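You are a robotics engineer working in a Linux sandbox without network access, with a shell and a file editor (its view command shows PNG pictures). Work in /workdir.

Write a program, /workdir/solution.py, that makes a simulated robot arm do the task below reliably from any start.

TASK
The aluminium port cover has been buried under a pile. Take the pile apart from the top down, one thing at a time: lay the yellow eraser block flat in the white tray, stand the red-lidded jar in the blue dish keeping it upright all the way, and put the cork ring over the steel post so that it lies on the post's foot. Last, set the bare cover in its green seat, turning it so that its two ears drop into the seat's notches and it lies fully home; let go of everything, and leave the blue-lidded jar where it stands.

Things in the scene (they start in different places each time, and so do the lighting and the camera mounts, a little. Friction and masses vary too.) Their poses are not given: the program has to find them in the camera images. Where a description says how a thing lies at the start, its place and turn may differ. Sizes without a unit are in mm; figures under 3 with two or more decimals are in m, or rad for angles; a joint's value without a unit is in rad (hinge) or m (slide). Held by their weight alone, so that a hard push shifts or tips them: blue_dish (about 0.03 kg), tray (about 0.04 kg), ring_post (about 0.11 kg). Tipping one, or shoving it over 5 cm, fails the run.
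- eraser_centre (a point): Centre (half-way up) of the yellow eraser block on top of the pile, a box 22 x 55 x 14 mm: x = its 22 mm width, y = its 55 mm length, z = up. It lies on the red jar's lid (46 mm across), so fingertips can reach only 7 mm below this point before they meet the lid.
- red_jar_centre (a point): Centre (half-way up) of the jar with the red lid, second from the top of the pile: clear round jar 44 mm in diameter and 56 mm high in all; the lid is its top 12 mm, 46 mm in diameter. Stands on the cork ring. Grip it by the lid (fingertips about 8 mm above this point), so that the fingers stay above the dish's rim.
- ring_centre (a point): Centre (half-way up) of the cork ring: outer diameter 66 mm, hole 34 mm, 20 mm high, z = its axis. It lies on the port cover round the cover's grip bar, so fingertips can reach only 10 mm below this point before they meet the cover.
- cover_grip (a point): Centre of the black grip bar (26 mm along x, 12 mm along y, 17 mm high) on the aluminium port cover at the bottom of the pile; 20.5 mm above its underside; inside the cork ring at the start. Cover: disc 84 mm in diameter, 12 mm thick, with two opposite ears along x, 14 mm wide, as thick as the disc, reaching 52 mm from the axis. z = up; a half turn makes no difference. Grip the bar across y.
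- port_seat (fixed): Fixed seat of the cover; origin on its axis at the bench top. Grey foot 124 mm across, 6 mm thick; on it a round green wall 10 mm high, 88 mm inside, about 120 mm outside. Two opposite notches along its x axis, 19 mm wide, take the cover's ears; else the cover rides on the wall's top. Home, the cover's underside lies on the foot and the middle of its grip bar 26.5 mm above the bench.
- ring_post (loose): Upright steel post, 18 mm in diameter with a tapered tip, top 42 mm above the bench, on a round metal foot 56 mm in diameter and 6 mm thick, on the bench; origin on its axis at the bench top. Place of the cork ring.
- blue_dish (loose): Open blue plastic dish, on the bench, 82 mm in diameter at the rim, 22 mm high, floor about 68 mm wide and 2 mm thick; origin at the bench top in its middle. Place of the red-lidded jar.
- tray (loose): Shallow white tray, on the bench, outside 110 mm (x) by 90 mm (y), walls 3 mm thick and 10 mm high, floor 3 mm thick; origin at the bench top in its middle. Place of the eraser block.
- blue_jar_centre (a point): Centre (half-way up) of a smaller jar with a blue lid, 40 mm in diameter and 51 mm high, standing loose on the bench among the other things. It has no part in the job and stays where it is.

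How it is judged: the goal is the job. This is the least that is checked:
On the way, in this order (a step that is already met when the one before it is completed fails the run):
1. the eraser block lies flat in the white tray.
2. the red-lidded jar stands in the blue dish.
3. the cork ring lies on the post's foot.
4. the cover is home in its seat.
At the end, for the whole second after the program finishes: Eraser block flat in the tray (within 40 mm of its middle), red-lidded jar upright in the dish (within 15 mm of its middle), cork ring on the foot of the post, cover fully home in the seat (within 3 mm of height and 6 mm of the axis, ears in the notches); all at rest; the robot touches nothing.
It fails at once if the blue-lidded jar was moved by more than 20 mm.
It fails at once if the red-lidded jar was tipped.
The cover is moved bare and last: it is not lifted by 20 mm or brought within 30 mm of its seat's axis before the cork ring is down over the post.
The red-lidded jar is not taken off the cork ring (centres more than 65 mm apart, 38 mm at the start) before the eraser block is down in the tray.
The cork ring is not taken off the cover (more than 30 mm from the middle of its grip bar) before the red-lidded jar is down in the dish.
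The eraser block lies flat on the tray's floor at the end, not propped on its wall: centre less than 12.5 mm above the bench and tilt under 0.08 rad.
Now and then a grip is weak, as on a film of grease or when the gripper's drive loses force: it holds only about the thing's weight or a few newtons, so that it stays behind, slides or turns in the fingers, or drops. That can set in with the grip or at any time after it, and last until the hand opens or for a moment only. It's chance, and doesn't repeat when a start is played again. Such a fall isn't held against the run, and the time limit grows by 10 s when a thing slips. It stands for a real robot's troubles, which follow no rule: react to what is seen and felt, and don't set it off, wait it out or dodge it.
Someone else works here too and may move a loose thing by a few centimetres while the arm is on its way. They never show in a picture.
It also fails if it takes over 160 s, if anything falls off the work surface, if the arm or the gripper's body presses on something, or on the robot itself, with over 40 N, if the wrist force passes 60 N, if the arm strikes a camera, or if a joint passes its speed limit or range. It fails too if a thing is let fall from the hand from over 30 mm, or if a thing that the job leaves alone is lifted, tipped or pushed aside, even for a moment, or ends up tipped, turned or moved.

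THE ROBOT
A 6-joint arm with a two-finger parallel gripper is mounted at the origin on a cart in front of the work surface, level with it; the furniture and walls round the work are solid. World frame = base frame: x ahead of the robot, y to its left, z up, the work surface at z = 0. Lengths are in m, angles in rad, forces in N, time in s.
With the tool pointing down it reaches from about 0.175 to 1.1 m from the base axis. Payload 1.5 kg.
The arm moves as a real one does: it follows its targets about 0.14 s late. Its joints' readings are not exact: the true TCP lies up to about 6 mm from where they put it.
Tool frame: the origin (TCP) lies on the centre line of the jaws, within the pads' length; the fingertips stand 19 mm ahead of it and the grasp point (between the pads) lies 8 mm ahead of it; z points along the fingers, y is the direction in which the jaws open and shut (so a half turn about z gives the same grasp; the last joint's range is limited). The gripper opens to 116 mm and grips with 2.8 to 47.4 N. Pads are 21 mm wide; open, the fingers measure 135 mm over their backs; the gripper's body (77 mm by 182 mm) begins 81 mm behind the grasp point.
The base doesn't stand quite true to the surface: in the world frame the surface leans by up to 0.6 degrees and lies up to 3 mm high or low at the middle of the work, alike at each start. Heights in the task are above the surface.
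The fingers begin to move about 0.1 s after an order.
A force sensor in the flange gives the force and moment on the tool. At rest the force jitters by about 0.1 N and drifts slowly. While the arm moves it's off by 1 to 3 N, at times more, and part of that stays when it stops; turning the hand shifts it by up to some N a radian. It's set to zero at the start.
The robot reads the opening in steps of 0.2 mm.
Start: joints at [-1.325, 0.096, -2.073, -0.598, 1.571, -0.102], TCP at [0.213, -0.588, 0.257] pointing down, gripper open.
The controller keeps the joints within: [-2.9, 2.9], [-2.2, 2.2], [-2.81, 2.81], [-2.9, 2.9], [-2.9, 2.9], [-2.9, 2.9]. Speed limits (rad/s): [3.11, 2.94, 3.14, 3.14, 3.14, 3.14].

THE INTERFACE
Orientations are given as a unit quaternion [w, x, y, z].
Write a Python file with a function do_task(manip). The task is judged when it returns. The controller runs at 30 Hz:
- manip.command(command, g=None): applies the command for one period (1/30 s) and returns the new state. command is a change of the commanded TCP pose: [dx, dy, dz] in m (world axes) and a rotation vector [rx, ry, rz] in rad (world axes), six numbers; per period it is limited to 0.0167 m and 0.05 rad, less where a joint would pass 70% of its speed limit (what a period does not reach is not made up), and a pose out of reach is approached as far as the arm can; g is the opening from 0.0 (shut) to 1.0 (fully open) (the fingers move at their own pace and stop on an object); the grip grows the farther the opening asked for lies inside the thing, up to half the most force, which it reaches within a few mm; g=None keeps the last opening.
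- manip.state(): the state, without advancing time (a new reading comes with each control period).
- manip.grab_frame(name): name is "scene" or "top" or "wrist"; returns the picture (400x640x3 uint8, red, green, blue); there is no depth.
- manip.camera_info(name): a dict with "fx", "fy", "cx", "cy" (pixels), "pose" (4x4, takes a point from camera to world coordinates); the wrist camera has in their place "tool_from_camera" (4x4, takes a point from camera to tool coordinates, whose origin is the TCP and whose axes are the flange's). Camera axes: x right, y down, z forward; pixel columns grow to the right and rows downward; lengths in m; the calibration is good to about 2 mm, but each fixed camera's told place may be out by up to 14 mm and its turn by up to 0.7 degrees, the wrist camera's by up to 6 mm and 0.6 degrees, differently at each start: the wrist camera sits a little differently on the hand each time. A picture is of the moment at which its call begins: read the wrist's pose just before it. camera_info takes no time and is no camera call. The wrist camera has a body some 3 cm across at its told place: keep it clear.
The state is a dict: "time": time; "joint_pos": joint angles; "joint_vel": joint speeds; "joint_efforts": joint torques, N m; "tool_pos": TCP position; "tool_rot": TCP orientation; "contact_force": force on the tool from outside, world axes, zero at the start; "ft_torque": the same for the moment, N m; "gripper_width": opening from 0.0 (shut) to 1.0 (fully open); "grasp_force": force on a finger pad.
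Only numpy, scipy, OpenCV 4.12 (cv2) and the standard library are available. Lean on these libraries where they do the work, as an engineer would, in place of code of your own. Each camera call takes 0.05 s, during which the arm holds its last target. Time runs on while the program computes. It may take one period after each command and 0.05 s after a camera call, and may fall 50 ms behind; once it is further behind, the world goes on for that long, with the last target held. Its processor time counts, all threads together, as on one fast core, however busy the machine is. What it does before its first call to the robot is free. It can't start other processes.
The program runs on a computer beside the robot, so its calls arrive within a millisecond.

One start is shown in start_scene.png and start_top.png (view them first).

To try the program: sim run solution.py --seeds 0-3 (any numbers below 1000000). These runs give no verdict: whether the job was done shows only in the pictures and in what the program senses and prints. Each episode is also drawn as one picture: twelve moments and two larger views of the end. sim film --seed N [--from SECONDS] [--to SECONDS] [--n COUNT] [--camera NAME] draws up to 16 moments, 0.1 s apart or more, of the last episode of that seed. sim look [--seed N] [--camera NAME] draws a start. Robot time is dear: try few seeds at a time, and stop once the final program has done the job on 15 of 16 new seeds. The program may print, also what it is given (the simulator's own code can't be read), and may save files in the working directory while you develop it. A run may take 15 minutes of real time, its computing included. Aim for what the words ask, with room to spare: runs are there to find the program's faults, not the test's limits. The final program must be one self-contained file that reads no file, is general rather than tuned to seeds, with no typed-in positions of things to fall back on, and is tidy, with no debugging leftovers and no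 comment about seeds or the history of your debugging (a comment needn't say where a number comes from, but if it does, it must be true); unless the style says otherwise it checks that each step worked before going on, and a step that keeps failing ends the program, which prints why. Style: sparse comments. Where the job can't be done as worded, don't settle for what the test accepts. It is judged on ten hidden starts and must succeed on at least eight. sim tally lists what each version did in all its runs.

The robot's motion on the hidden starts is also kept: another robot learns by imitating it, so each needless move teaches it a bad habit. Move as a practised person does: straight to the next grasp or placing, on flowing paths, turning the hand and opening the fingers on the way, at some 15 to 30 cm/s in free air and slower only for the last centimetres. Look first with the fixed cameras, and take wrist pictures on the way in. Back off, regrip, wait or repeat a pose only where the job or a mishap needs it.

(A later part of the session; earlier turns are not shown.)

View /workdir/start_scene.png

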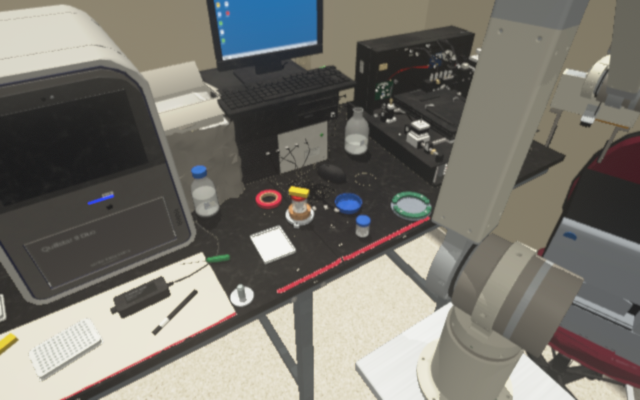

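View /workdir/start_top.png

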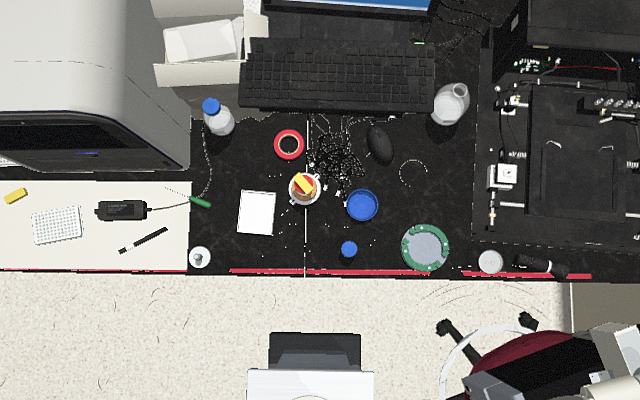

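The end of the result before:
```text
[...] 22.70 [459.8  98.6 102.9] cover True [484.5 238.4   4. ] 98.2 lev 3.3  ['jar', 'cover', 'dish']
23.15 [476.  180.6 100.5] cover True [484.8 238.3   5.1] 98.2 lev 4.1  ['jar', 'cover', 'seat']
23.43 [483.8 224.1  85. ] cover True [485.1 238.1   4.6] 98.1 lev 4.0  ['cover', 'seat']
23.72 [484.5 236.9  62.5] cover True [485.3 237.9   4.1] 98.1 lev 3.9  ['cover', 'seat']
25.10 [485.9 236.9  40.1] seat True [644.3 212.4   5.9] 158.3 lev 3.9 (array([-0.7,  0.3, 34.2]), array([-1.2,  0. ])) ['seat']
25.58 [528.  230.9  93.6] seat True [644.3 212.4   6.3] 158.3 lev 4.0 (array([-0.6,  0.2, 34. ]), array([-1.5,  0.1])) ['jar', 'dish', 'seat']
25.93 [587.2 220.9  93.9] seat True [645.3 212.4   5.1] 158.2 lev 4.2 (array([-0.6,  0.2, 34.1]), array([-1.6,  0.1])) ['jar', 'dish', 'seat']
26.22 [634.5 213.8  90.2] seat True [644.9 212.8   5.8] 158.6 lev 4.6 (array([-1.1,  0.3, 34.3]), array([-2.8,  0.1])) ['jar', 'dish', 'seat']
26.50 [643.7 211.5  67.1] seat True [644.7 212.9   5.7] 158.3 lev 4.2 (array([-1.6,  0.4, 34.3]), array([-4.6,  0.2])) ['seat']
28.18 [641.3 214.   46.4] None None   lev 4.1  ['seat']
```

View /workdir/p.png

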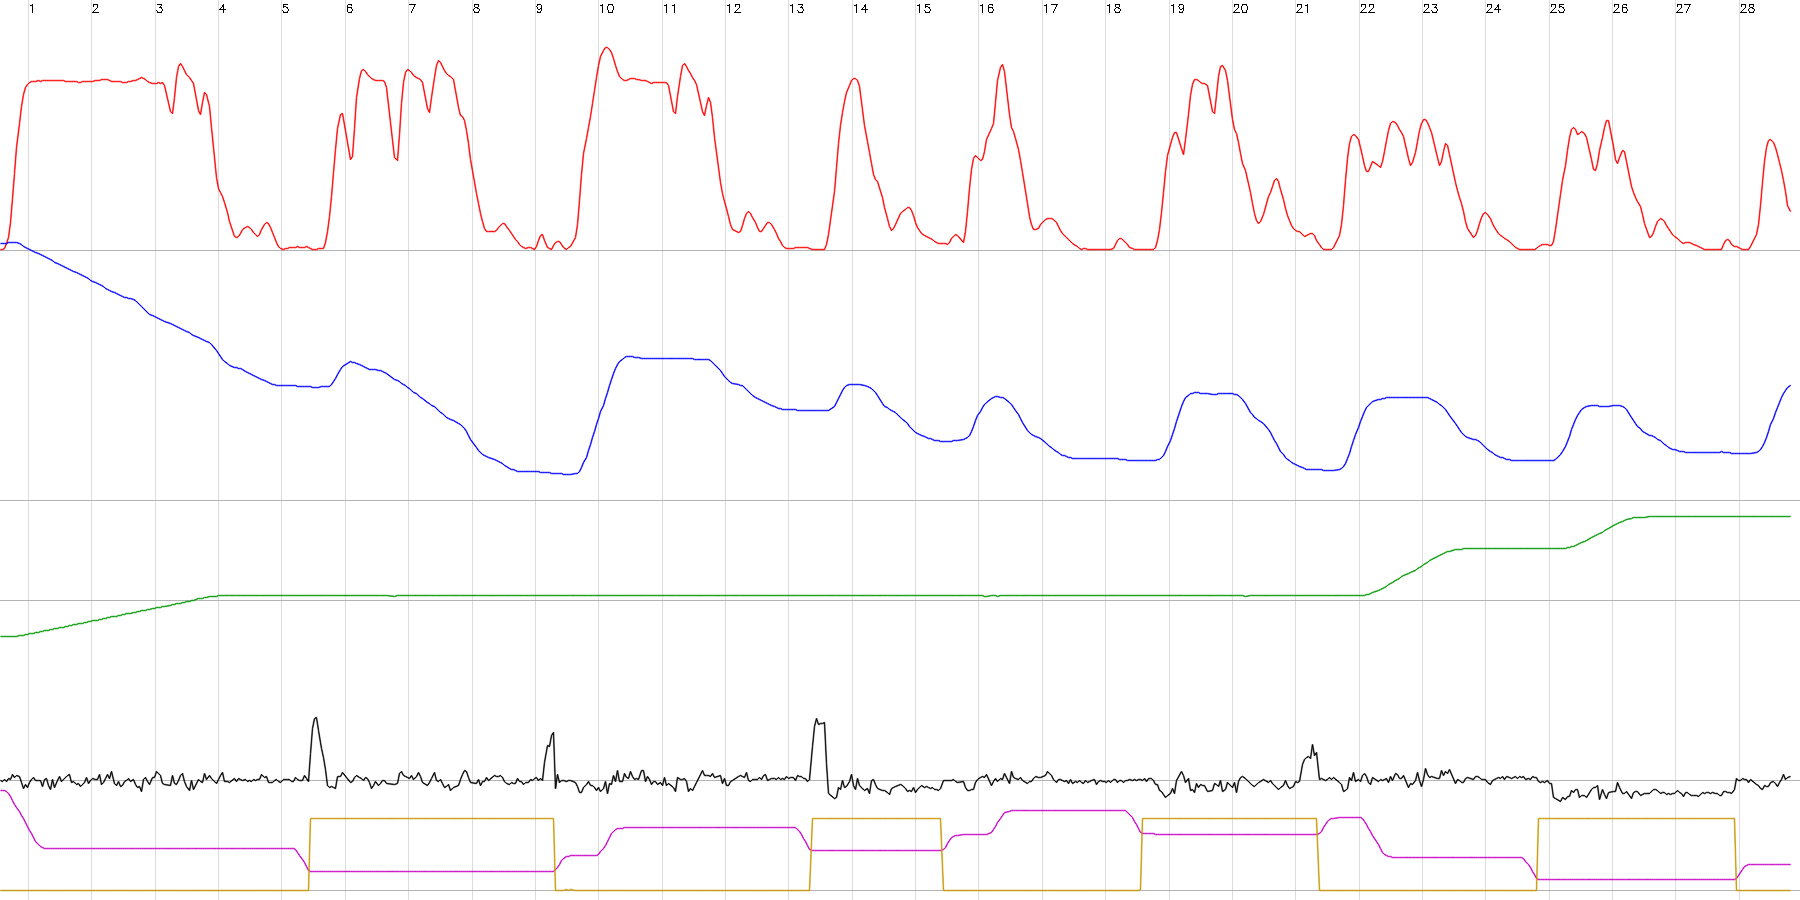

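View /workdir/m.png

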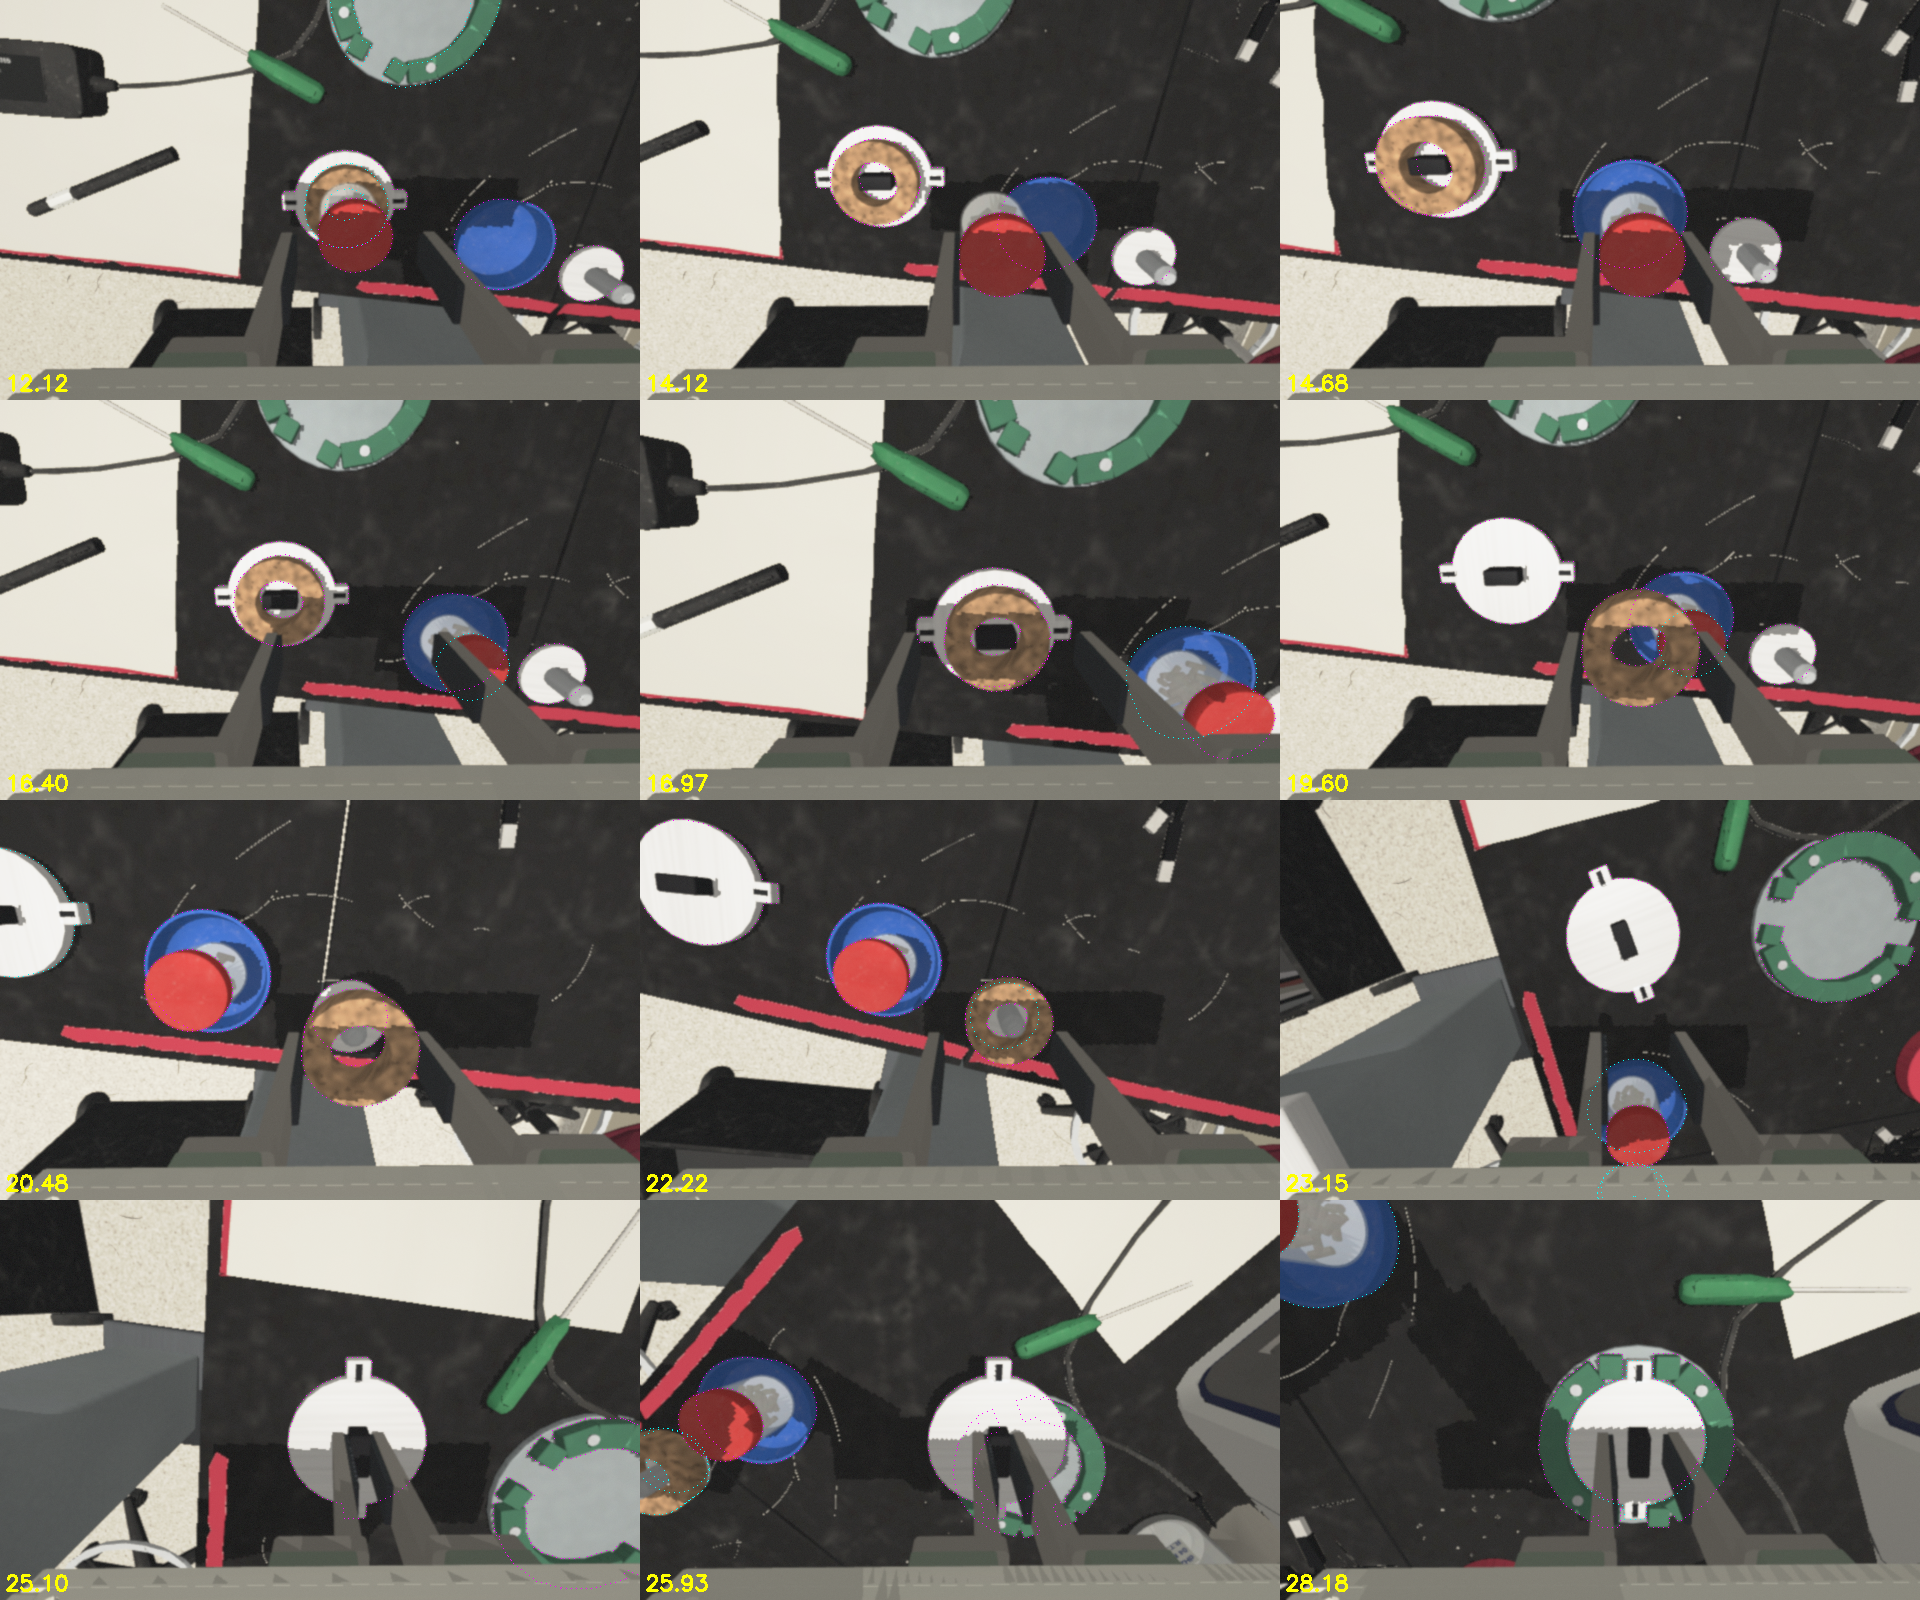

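```bash
cd /workdir; python3 show.py 0 s 4.6 5.9 | awk 'NR%2'; echo; python3 show.py 0 s 8.4 9.5| awk 'NR%2'; echo; python3 show.py 0 s 14.6 15.7| awk 'NR%2';echo; python3 show.py 0 s 26.2 28.2| awk 'NR%2'
```

```text
4.62 [488.2 241.9 122.6] [482.9 241.  115.6] [483.7 240.1 113.4] [-6.6 -3.7  0.1] 48.0 0.0
4.68 [487.8 242.  121. ] [482.  240.7 114.4] [483.7 240.1 113.4] [-6.8 -3.9  0.7] 48.0 0.0
4.75 [486.  241.6 118.8] [481.7 240.3 113.7] [483.7 240.1 113.4] [-6.6 -3.9  0.5] 48.0 0.0
4.82 [484.  240.9 116.7] [481.7 240.  113.5] [483.7 240.1 113.4] [-6.5 -3.5 -0.3] 48.0 0.0
4.88 [482.6 240.4 115.4] [481.8 239.9 113.4] [483.7 240.1 113.4] [-6.6 -3.6 -0. ] 48.0 0.0
4.95 [482.1 240.2 114.8] [482.  239.8 113.4] [483.7 240.1 113.4] [-6.4 -3.2 -0.2] 48.0 0.0
5.02 [482.1 240.2 114.7] [482.3 239.8 113.4] [483.7 240.1 113.4] [-6.6 -3.4  0.1] 48.0 0.0
5.08 [482.  240.2 114.6] [482.7 239.8 113.4] [483.7 240.1 113.4] [-6.4 -3.4  0. ] 48.0 0.0
5.15 [482.  240.2 114.3] [483.  239.7 113.4] [483.7 240.1 113.4] [-6.9 -3.4 -0.2] 48.0 0.0
5.22 [481.9 240.2 114. ] [483.4 239.7 113.4] [483.7 240.1 113.4] [-6.4 -3.7  0.3] 46.5 0.0
5.28 [481.8 240.1 113.7] [483.7 239.7 113.4] [483.7 240.1 113.4] [-6.3 -3.5 -0. ] 39.8 0.0
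5.35 [481.7 240.1 113.4] [484.1 239.7 113.4] [483.7 240.1 113.4] [-6.4 -3.1  0.5] 31.6 0.0
5.42 [481.6 240.1 113.1] [484.5 239.7 113.4] [483.7 240.1 113.4] [-6.5 -3.2 -0.1] 23.1 0.0
5.48 [481.6 240.1 113. ] [484.9 239.7 113.5] [483.7 240.1 120.1] [-7.1 -3.4  6.5] 21.7 23.7
5.55 [481.7 240.1 113. ] [485.1 239.7 114.2] [484.  238.2 133.2] [-7.6 -3.8  7.8] 21.7 23.7
5.62 [481.8 240.1 113. ] [485.  239.3 117.2] [486.7 219.8 133.2] [-8.  -3.8  4. ] 21.7 23.7
5.68 [481.9 240.  113.1] [485.3 236.5 122.6] [489.4 201.3 133.2] [-6.8 -2.6  1.3] 21.7 23.7
5.75 [481.5 238.2 114. ] [486.3 228.9 128.3] [492.  182.9 133.2] [-6.6 -3.1 -0.9] 21.7 23.7
5.82 [482.3 234.3 118.4] [488.1 215.7 132. ] [494.7 164.6 133.4] [-7.  -2.7 -0.9] 21.7 23.7
5.88 [486.2 227.  126. ] [490.5 198.7 133.1] [497.4 146.1 132.4] [-7.  -3.2  0.4] 21.7 23.7

8.42 [ 569.6 -304.1   38.8] [ 569.7 -303.6   31.6] [ 568.3 -302.4   26.6] [-6.8 -3.4  0.4] 21.7 23.7
8.48 [ 569.9 -304.3   36.1] [ 569.4 -303.2   29.8] [ 568.3 -302.4   25.8] [-6.5 -3.6  0.4] 21.7 23.7
8.55 [ 569.6 -304.1   33.1] [ 569.  -302.8   28.2] [ 568.3 -302.4   25.8] [-6.6 -3.4 -0.4] 21.7 23.7
8.62 [ 569.5 -304.    31. ] [ 568.8 -302.5   26.9] [ 568.3 -302.4   25.8] [-6.7 -4.1 -0.3] 21.7 23.7
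8.68 [ 569.5 -304.    29.5] [ 568.5 -302.1   26.2] [ 568.3 -302.4   25.8] [-6.7 -3.6 -0.4] 21.7 23.7
8.75 [ 569.6 -304.1   28.6] [ 568.3 -301.8   25.9] [ 568.3 -302.4   25.8] [-6.5 -3.3 -0.2] 21.7 23.7
8.82 [ 569.7 -304.1   28.2] [ 568.  -301.5   25.8] [ 568.3 -302.4   25.8] [-6.8 -3.2 -0.5] 21.7 23.7
8.88 [ 569.9 -304.2   28.2] [ 567.7 -301.1   25.8] [ 568.3 -302.4   25.8] [-6.7 -3.3 -0.3] 21.7 23.7
8.95 [ 570.1 -304.4   28.4] [ 567.4 -300.8   25.8] [ 568.3 -302.4   25.8] [-7.  -3.4 -0.1] 21.7 23.7
9.02 [ 570.1 -304.4   28.5] [ 567.  -300.4   25.8] [ 568.3 -302.4   25.8] [-6.5 -3.5  0.3] 21.7 23.7
9.08 [ 569.3 -303.9   27.9] [ 566.7 -300.4   25.8] [ 568.3 -302.4   25.8] [-7.1 -3.8  0.2] 21.7 23.7
9.15 [ 568.1 -303.1   27.1] [ 566.5 -300.4   25.8] [ 568.3 -302.4   25.8] [-5.9 -3.6  2.2] 21.7 23.7
9.22 [ 567.8 -302.9   27. ] [ 566.6 -300.4   25.8] [ 568.3 -302.4   25.8] [-5.5 -4.3  4.2] 21.7 23.7
9.28 [ 567.8 -302.8   27. ] [ 566.7 -300.4   25.8] [ 568.3 -302.4   25.8] [-5.1 -4.3  6. ] 21.7 23.7
9.35 [ 567.2 -302.5   26.6] [ 566.8 -300.4   25.8] [ 568.3 -302.4   25.8] [-5.9 -3.6  0.7] 26.2 0.0
9.42 [ 566.5 -302.    26. ] [ 567.1 -300.4   25.9] [ 568.3 -302.4   32.5] [-6.5 -3.5 -0. ] 33.9 0.0
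9.48 [ 566.3 -301.9   25.9] [ 567.4 -300.5   26.6] [ 568.3 -302.4   45.8] [-6.4 -3.5 -0.1] 38.5 0.0

14.62 [460.7  97.   89.7] [459.5  96.6  82. ] [460.9  98.5  68.8] [-6.6 -3.7 -1. ] 45.3 23.7
14.68 [460.7  97.   87.3] [459.5  97.   76.9] [460.9  98.5  66.4] [-6.7 -3.2 -0.8] 45.3 23.7
14.80 [460.4  96.9  80.6] [459.5  97.4  69.7] [460.8  98.5  63.1] [-6.7 -3.6 -0.6] 45.3 23.7
14.87 [460.3  96.9  76.1] [459.6  97.7  67. ] [460.8  98.5  61.5] [-6.9 -3.6 -1.5] 45.3 23.7
14.93 [459.8  96.9  71.4] [459.7  98.   64.8] [460.8  98.5  59.8] [-6.5 -3.5 -1.5] 45.3 23.7
15.00 [459.4  96.9  67.6] [459.9  98.3  63. ] [460.8  98.5  59.2] [-7.  -3.6 -1.6] 45.3 23.7
15.07 [459.4  96.9  65.1] [460.2  98.7  61.4] [460.8  98.5  59.2] [-6.8 -3.3 -0.9] 45.3 23.7
15.13 [459.5  96.9  63.3] [460.5  99.   60.2] [460.8  98.5  59.2] [-7.1 -3.2 -0.9] 45.3 23.7
15.20 [459.4  96.9  61.7] [460.7  99.3  59.5] [460.8  98.5  59.2] [-6.8 -3.8 -0.9] 45.3 23.7
15.27 [459.3  96.9  60.5] [461.   99.7  59.3] [460.8  98.5  59.2] [-6.5 -3.5 -1. ] 45.3 23.7
15.33 [459.1  96.9  59.5] [461.3 100.   59.2] [460.8  98.5  59.2] [-6.6 -3.4 -1.2] 45.3 23.7
15.40 [458.9  97.4  59. ] [461.7 100.3  59.2] [460.8  98.5  59.2] [-6.6 -3.6 -1. ] 45.3 23.7
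15.47 [458.7  98.1  58.7] [462.1 100.5  59.2] [460.8  98.5  59.2] [-6.6 -3.6 -0. ] 49.8 0.0
15.53 [458.8  98.7  58.7] [462.5 100.5  59.3] [460.8  98.5  65.9] [-6.9 -3.7 -0.1] 57.4 0.0
15.60 [459.9  99.3  59.1] [462.8 100.4  60. ] [460.8  98.5  79.2] [-6.5 -4.1  0.1] 62.4 0.0
15.67 [461.4  99.6  59.8] [462.8 100.3  63.2] [460.8  98.5  89.2] [-6.1 -3.5 -0.4] 63.6 0.0

26.22 [634.5 213.8  90.2] [644.4 212.3  72.5] [644.6 212.5  64.6] [  2.2 -10.   -1.5] 11.8 23.7
26.33 [642.4 211.9  79.3] [645.5 212.2  65.5] [643.7 212.9  62. ] [  2.9 -10.9  -1.6] 11.8 23.7
26.40 [643.9 211.6  73.6] [645.2 212.4  64.4] [643.7 212.9  57.7] [  3.  -11.   -1.5] 11.8 23.7
26.47 [643.8 211.5  68.8] [644.8 212.5  63.2] [643.7 212.9  54.4] [  2.9 -10.4  -1.8] 11.8 23.7
26.58 [643.9 211.5  64.8] [644.4 212.7  58.5] [643.1 213.1  50.8] [  2.2 -10.4  -1.6] 11.8 23.7
26.65 [644.3 211.6  63.4] [644.2 213.   55.4] [643.1 213.1  49.1] [  2.4 -10.2  -1.2] 11.8 23.7
26.72 [644.5 211.7  60.7] [643.8 213.3  52.8] [643.1 213.1  47.5] [  2.4 -10.3  -1.4] 11.8 23.7
26.78 [644.3 211.6  57.3] [643.4 213.6  50.7] [643.1 213.1  46.2] [  2.4 -10.8  -1.6] 11.8 23.7
26.85 [644.1 211.6  54.1] [643.1 213.9  49. ] [643.1 213.1  46.2] [  1.6 -10.2  -1.8] 11.8 23.7
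26.92 [644.  211.6  51.8] [642.9 214.2  47.6] [643.1 213.1  46.2] [  2.4 -10.1  -1.9] 11.8 23.7
26.98 [644.  211.6  50. ] [642.7 214.5  46.7] [643.1 213.1  46.2] [  2.  -10.6  -1.7] 11.8 23.7
27.05 [644.1 211.6  48.8] [642.5 214.8  46.3] [643.1 213.1  46.2] [  2.3 -10.3  -1.6] 11.8 23.7
27.12 [644.  211.8  48. ] [642.3 215.1  46.2] [643.1 213.1  46.2] [  2.8 -10.1  -2.1] 11.8 23.7
27.18 [643.9 212.5  47.7] [642.1 215.1  46.2] [643.1 213.1  46.2] [  2.6 -10.4  -1.5] 11.8 23.7
27.25 [643.7 213.3  47.7] [642.  215.1  46.2] [643.1 213.1  46.2] [  2.8 -10.5  -2. ] 11.8 23.7
27.32 [643.6 213.9  47.8] [641.8 215.   46.2] [643.1 213.1  46.2] [  2.7 -10.1  -1.9] 11.8 23.7
27.38 [643.5 214.4  47.8] [641.7 214.8  46.2] [643.1 213.1  46.2] [  2.5 -10.2  -1.8] 11.8 23.7
27.45 [643.5 214.6  47.9] [641.7 214.5  46.2] [643.1 213.1  46.2] [  2.6 -10.4  -1.7] 11.8 23.7
27.52 [643.5 214.6  47.9] [641.6 214.2  46.2] [643.1 213.1  46.2] [  2.8 -10.1  -1.6] 11.8 23.7
27.58 [643.6 214.6  47.9] [641.5 213.9  46.2] [643.1 213.1  46.2] [  2.8 -10.4  -1.6] 11.8 23.7
27.65 [643.6 214.6  48. ] [641.4 213.6  46.2] [643.1 213.1  46.2] [  2.7 -10.4  -1.7] 11.8 23.7
27.72 [643.7 214.6  48. ] [641.3 213.3  46.2] [643.1 213.1  46.2] [  2.8 -10.2  -1.9] 11.8 23.7
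27.78 [643.2 214.5  47.7] [641.2 213.   46.2] [643.1 213.1  46.2] [ 2.6 -9.9 -1.4] 11.8 23.7
27.85 [642.3 214.3  47.1] [641.2 212.7  46.2] [643.1 213.1  46.2] [  2.8 -11.1  -1.5] 11.8 23.7
27.92 [641.7 214.   46.7] [641.4 212.5  46.2] [643.1 213.1  46.2] [  5.4 -12.   -1.2] 11.8 23.7
27.98 [641.4 214.1  46.5] [641.7 212.3  46.2] [643.1 213.1  46.2] [  2.2 -10.3  -0. ] 16.2 0.0
28.05 [641.3 214.   46.4] [642.  212.1  46.3] [643.1 213.1  52.9] [  2.3 -10.3   0.2] 23.9 0.0
28.12 [641.3 214.   46.4] [642.3 211.9  47. ] [643.1 213.1  66.2] [  2.3 -10.2   0.1] 28.6 0.0
28.18 [641.3 214.   46.4] [642.7 211.7  50.2] [643.1 213.1  76.2] [  2.4 -10.    0. ] 29.6 0.0
```

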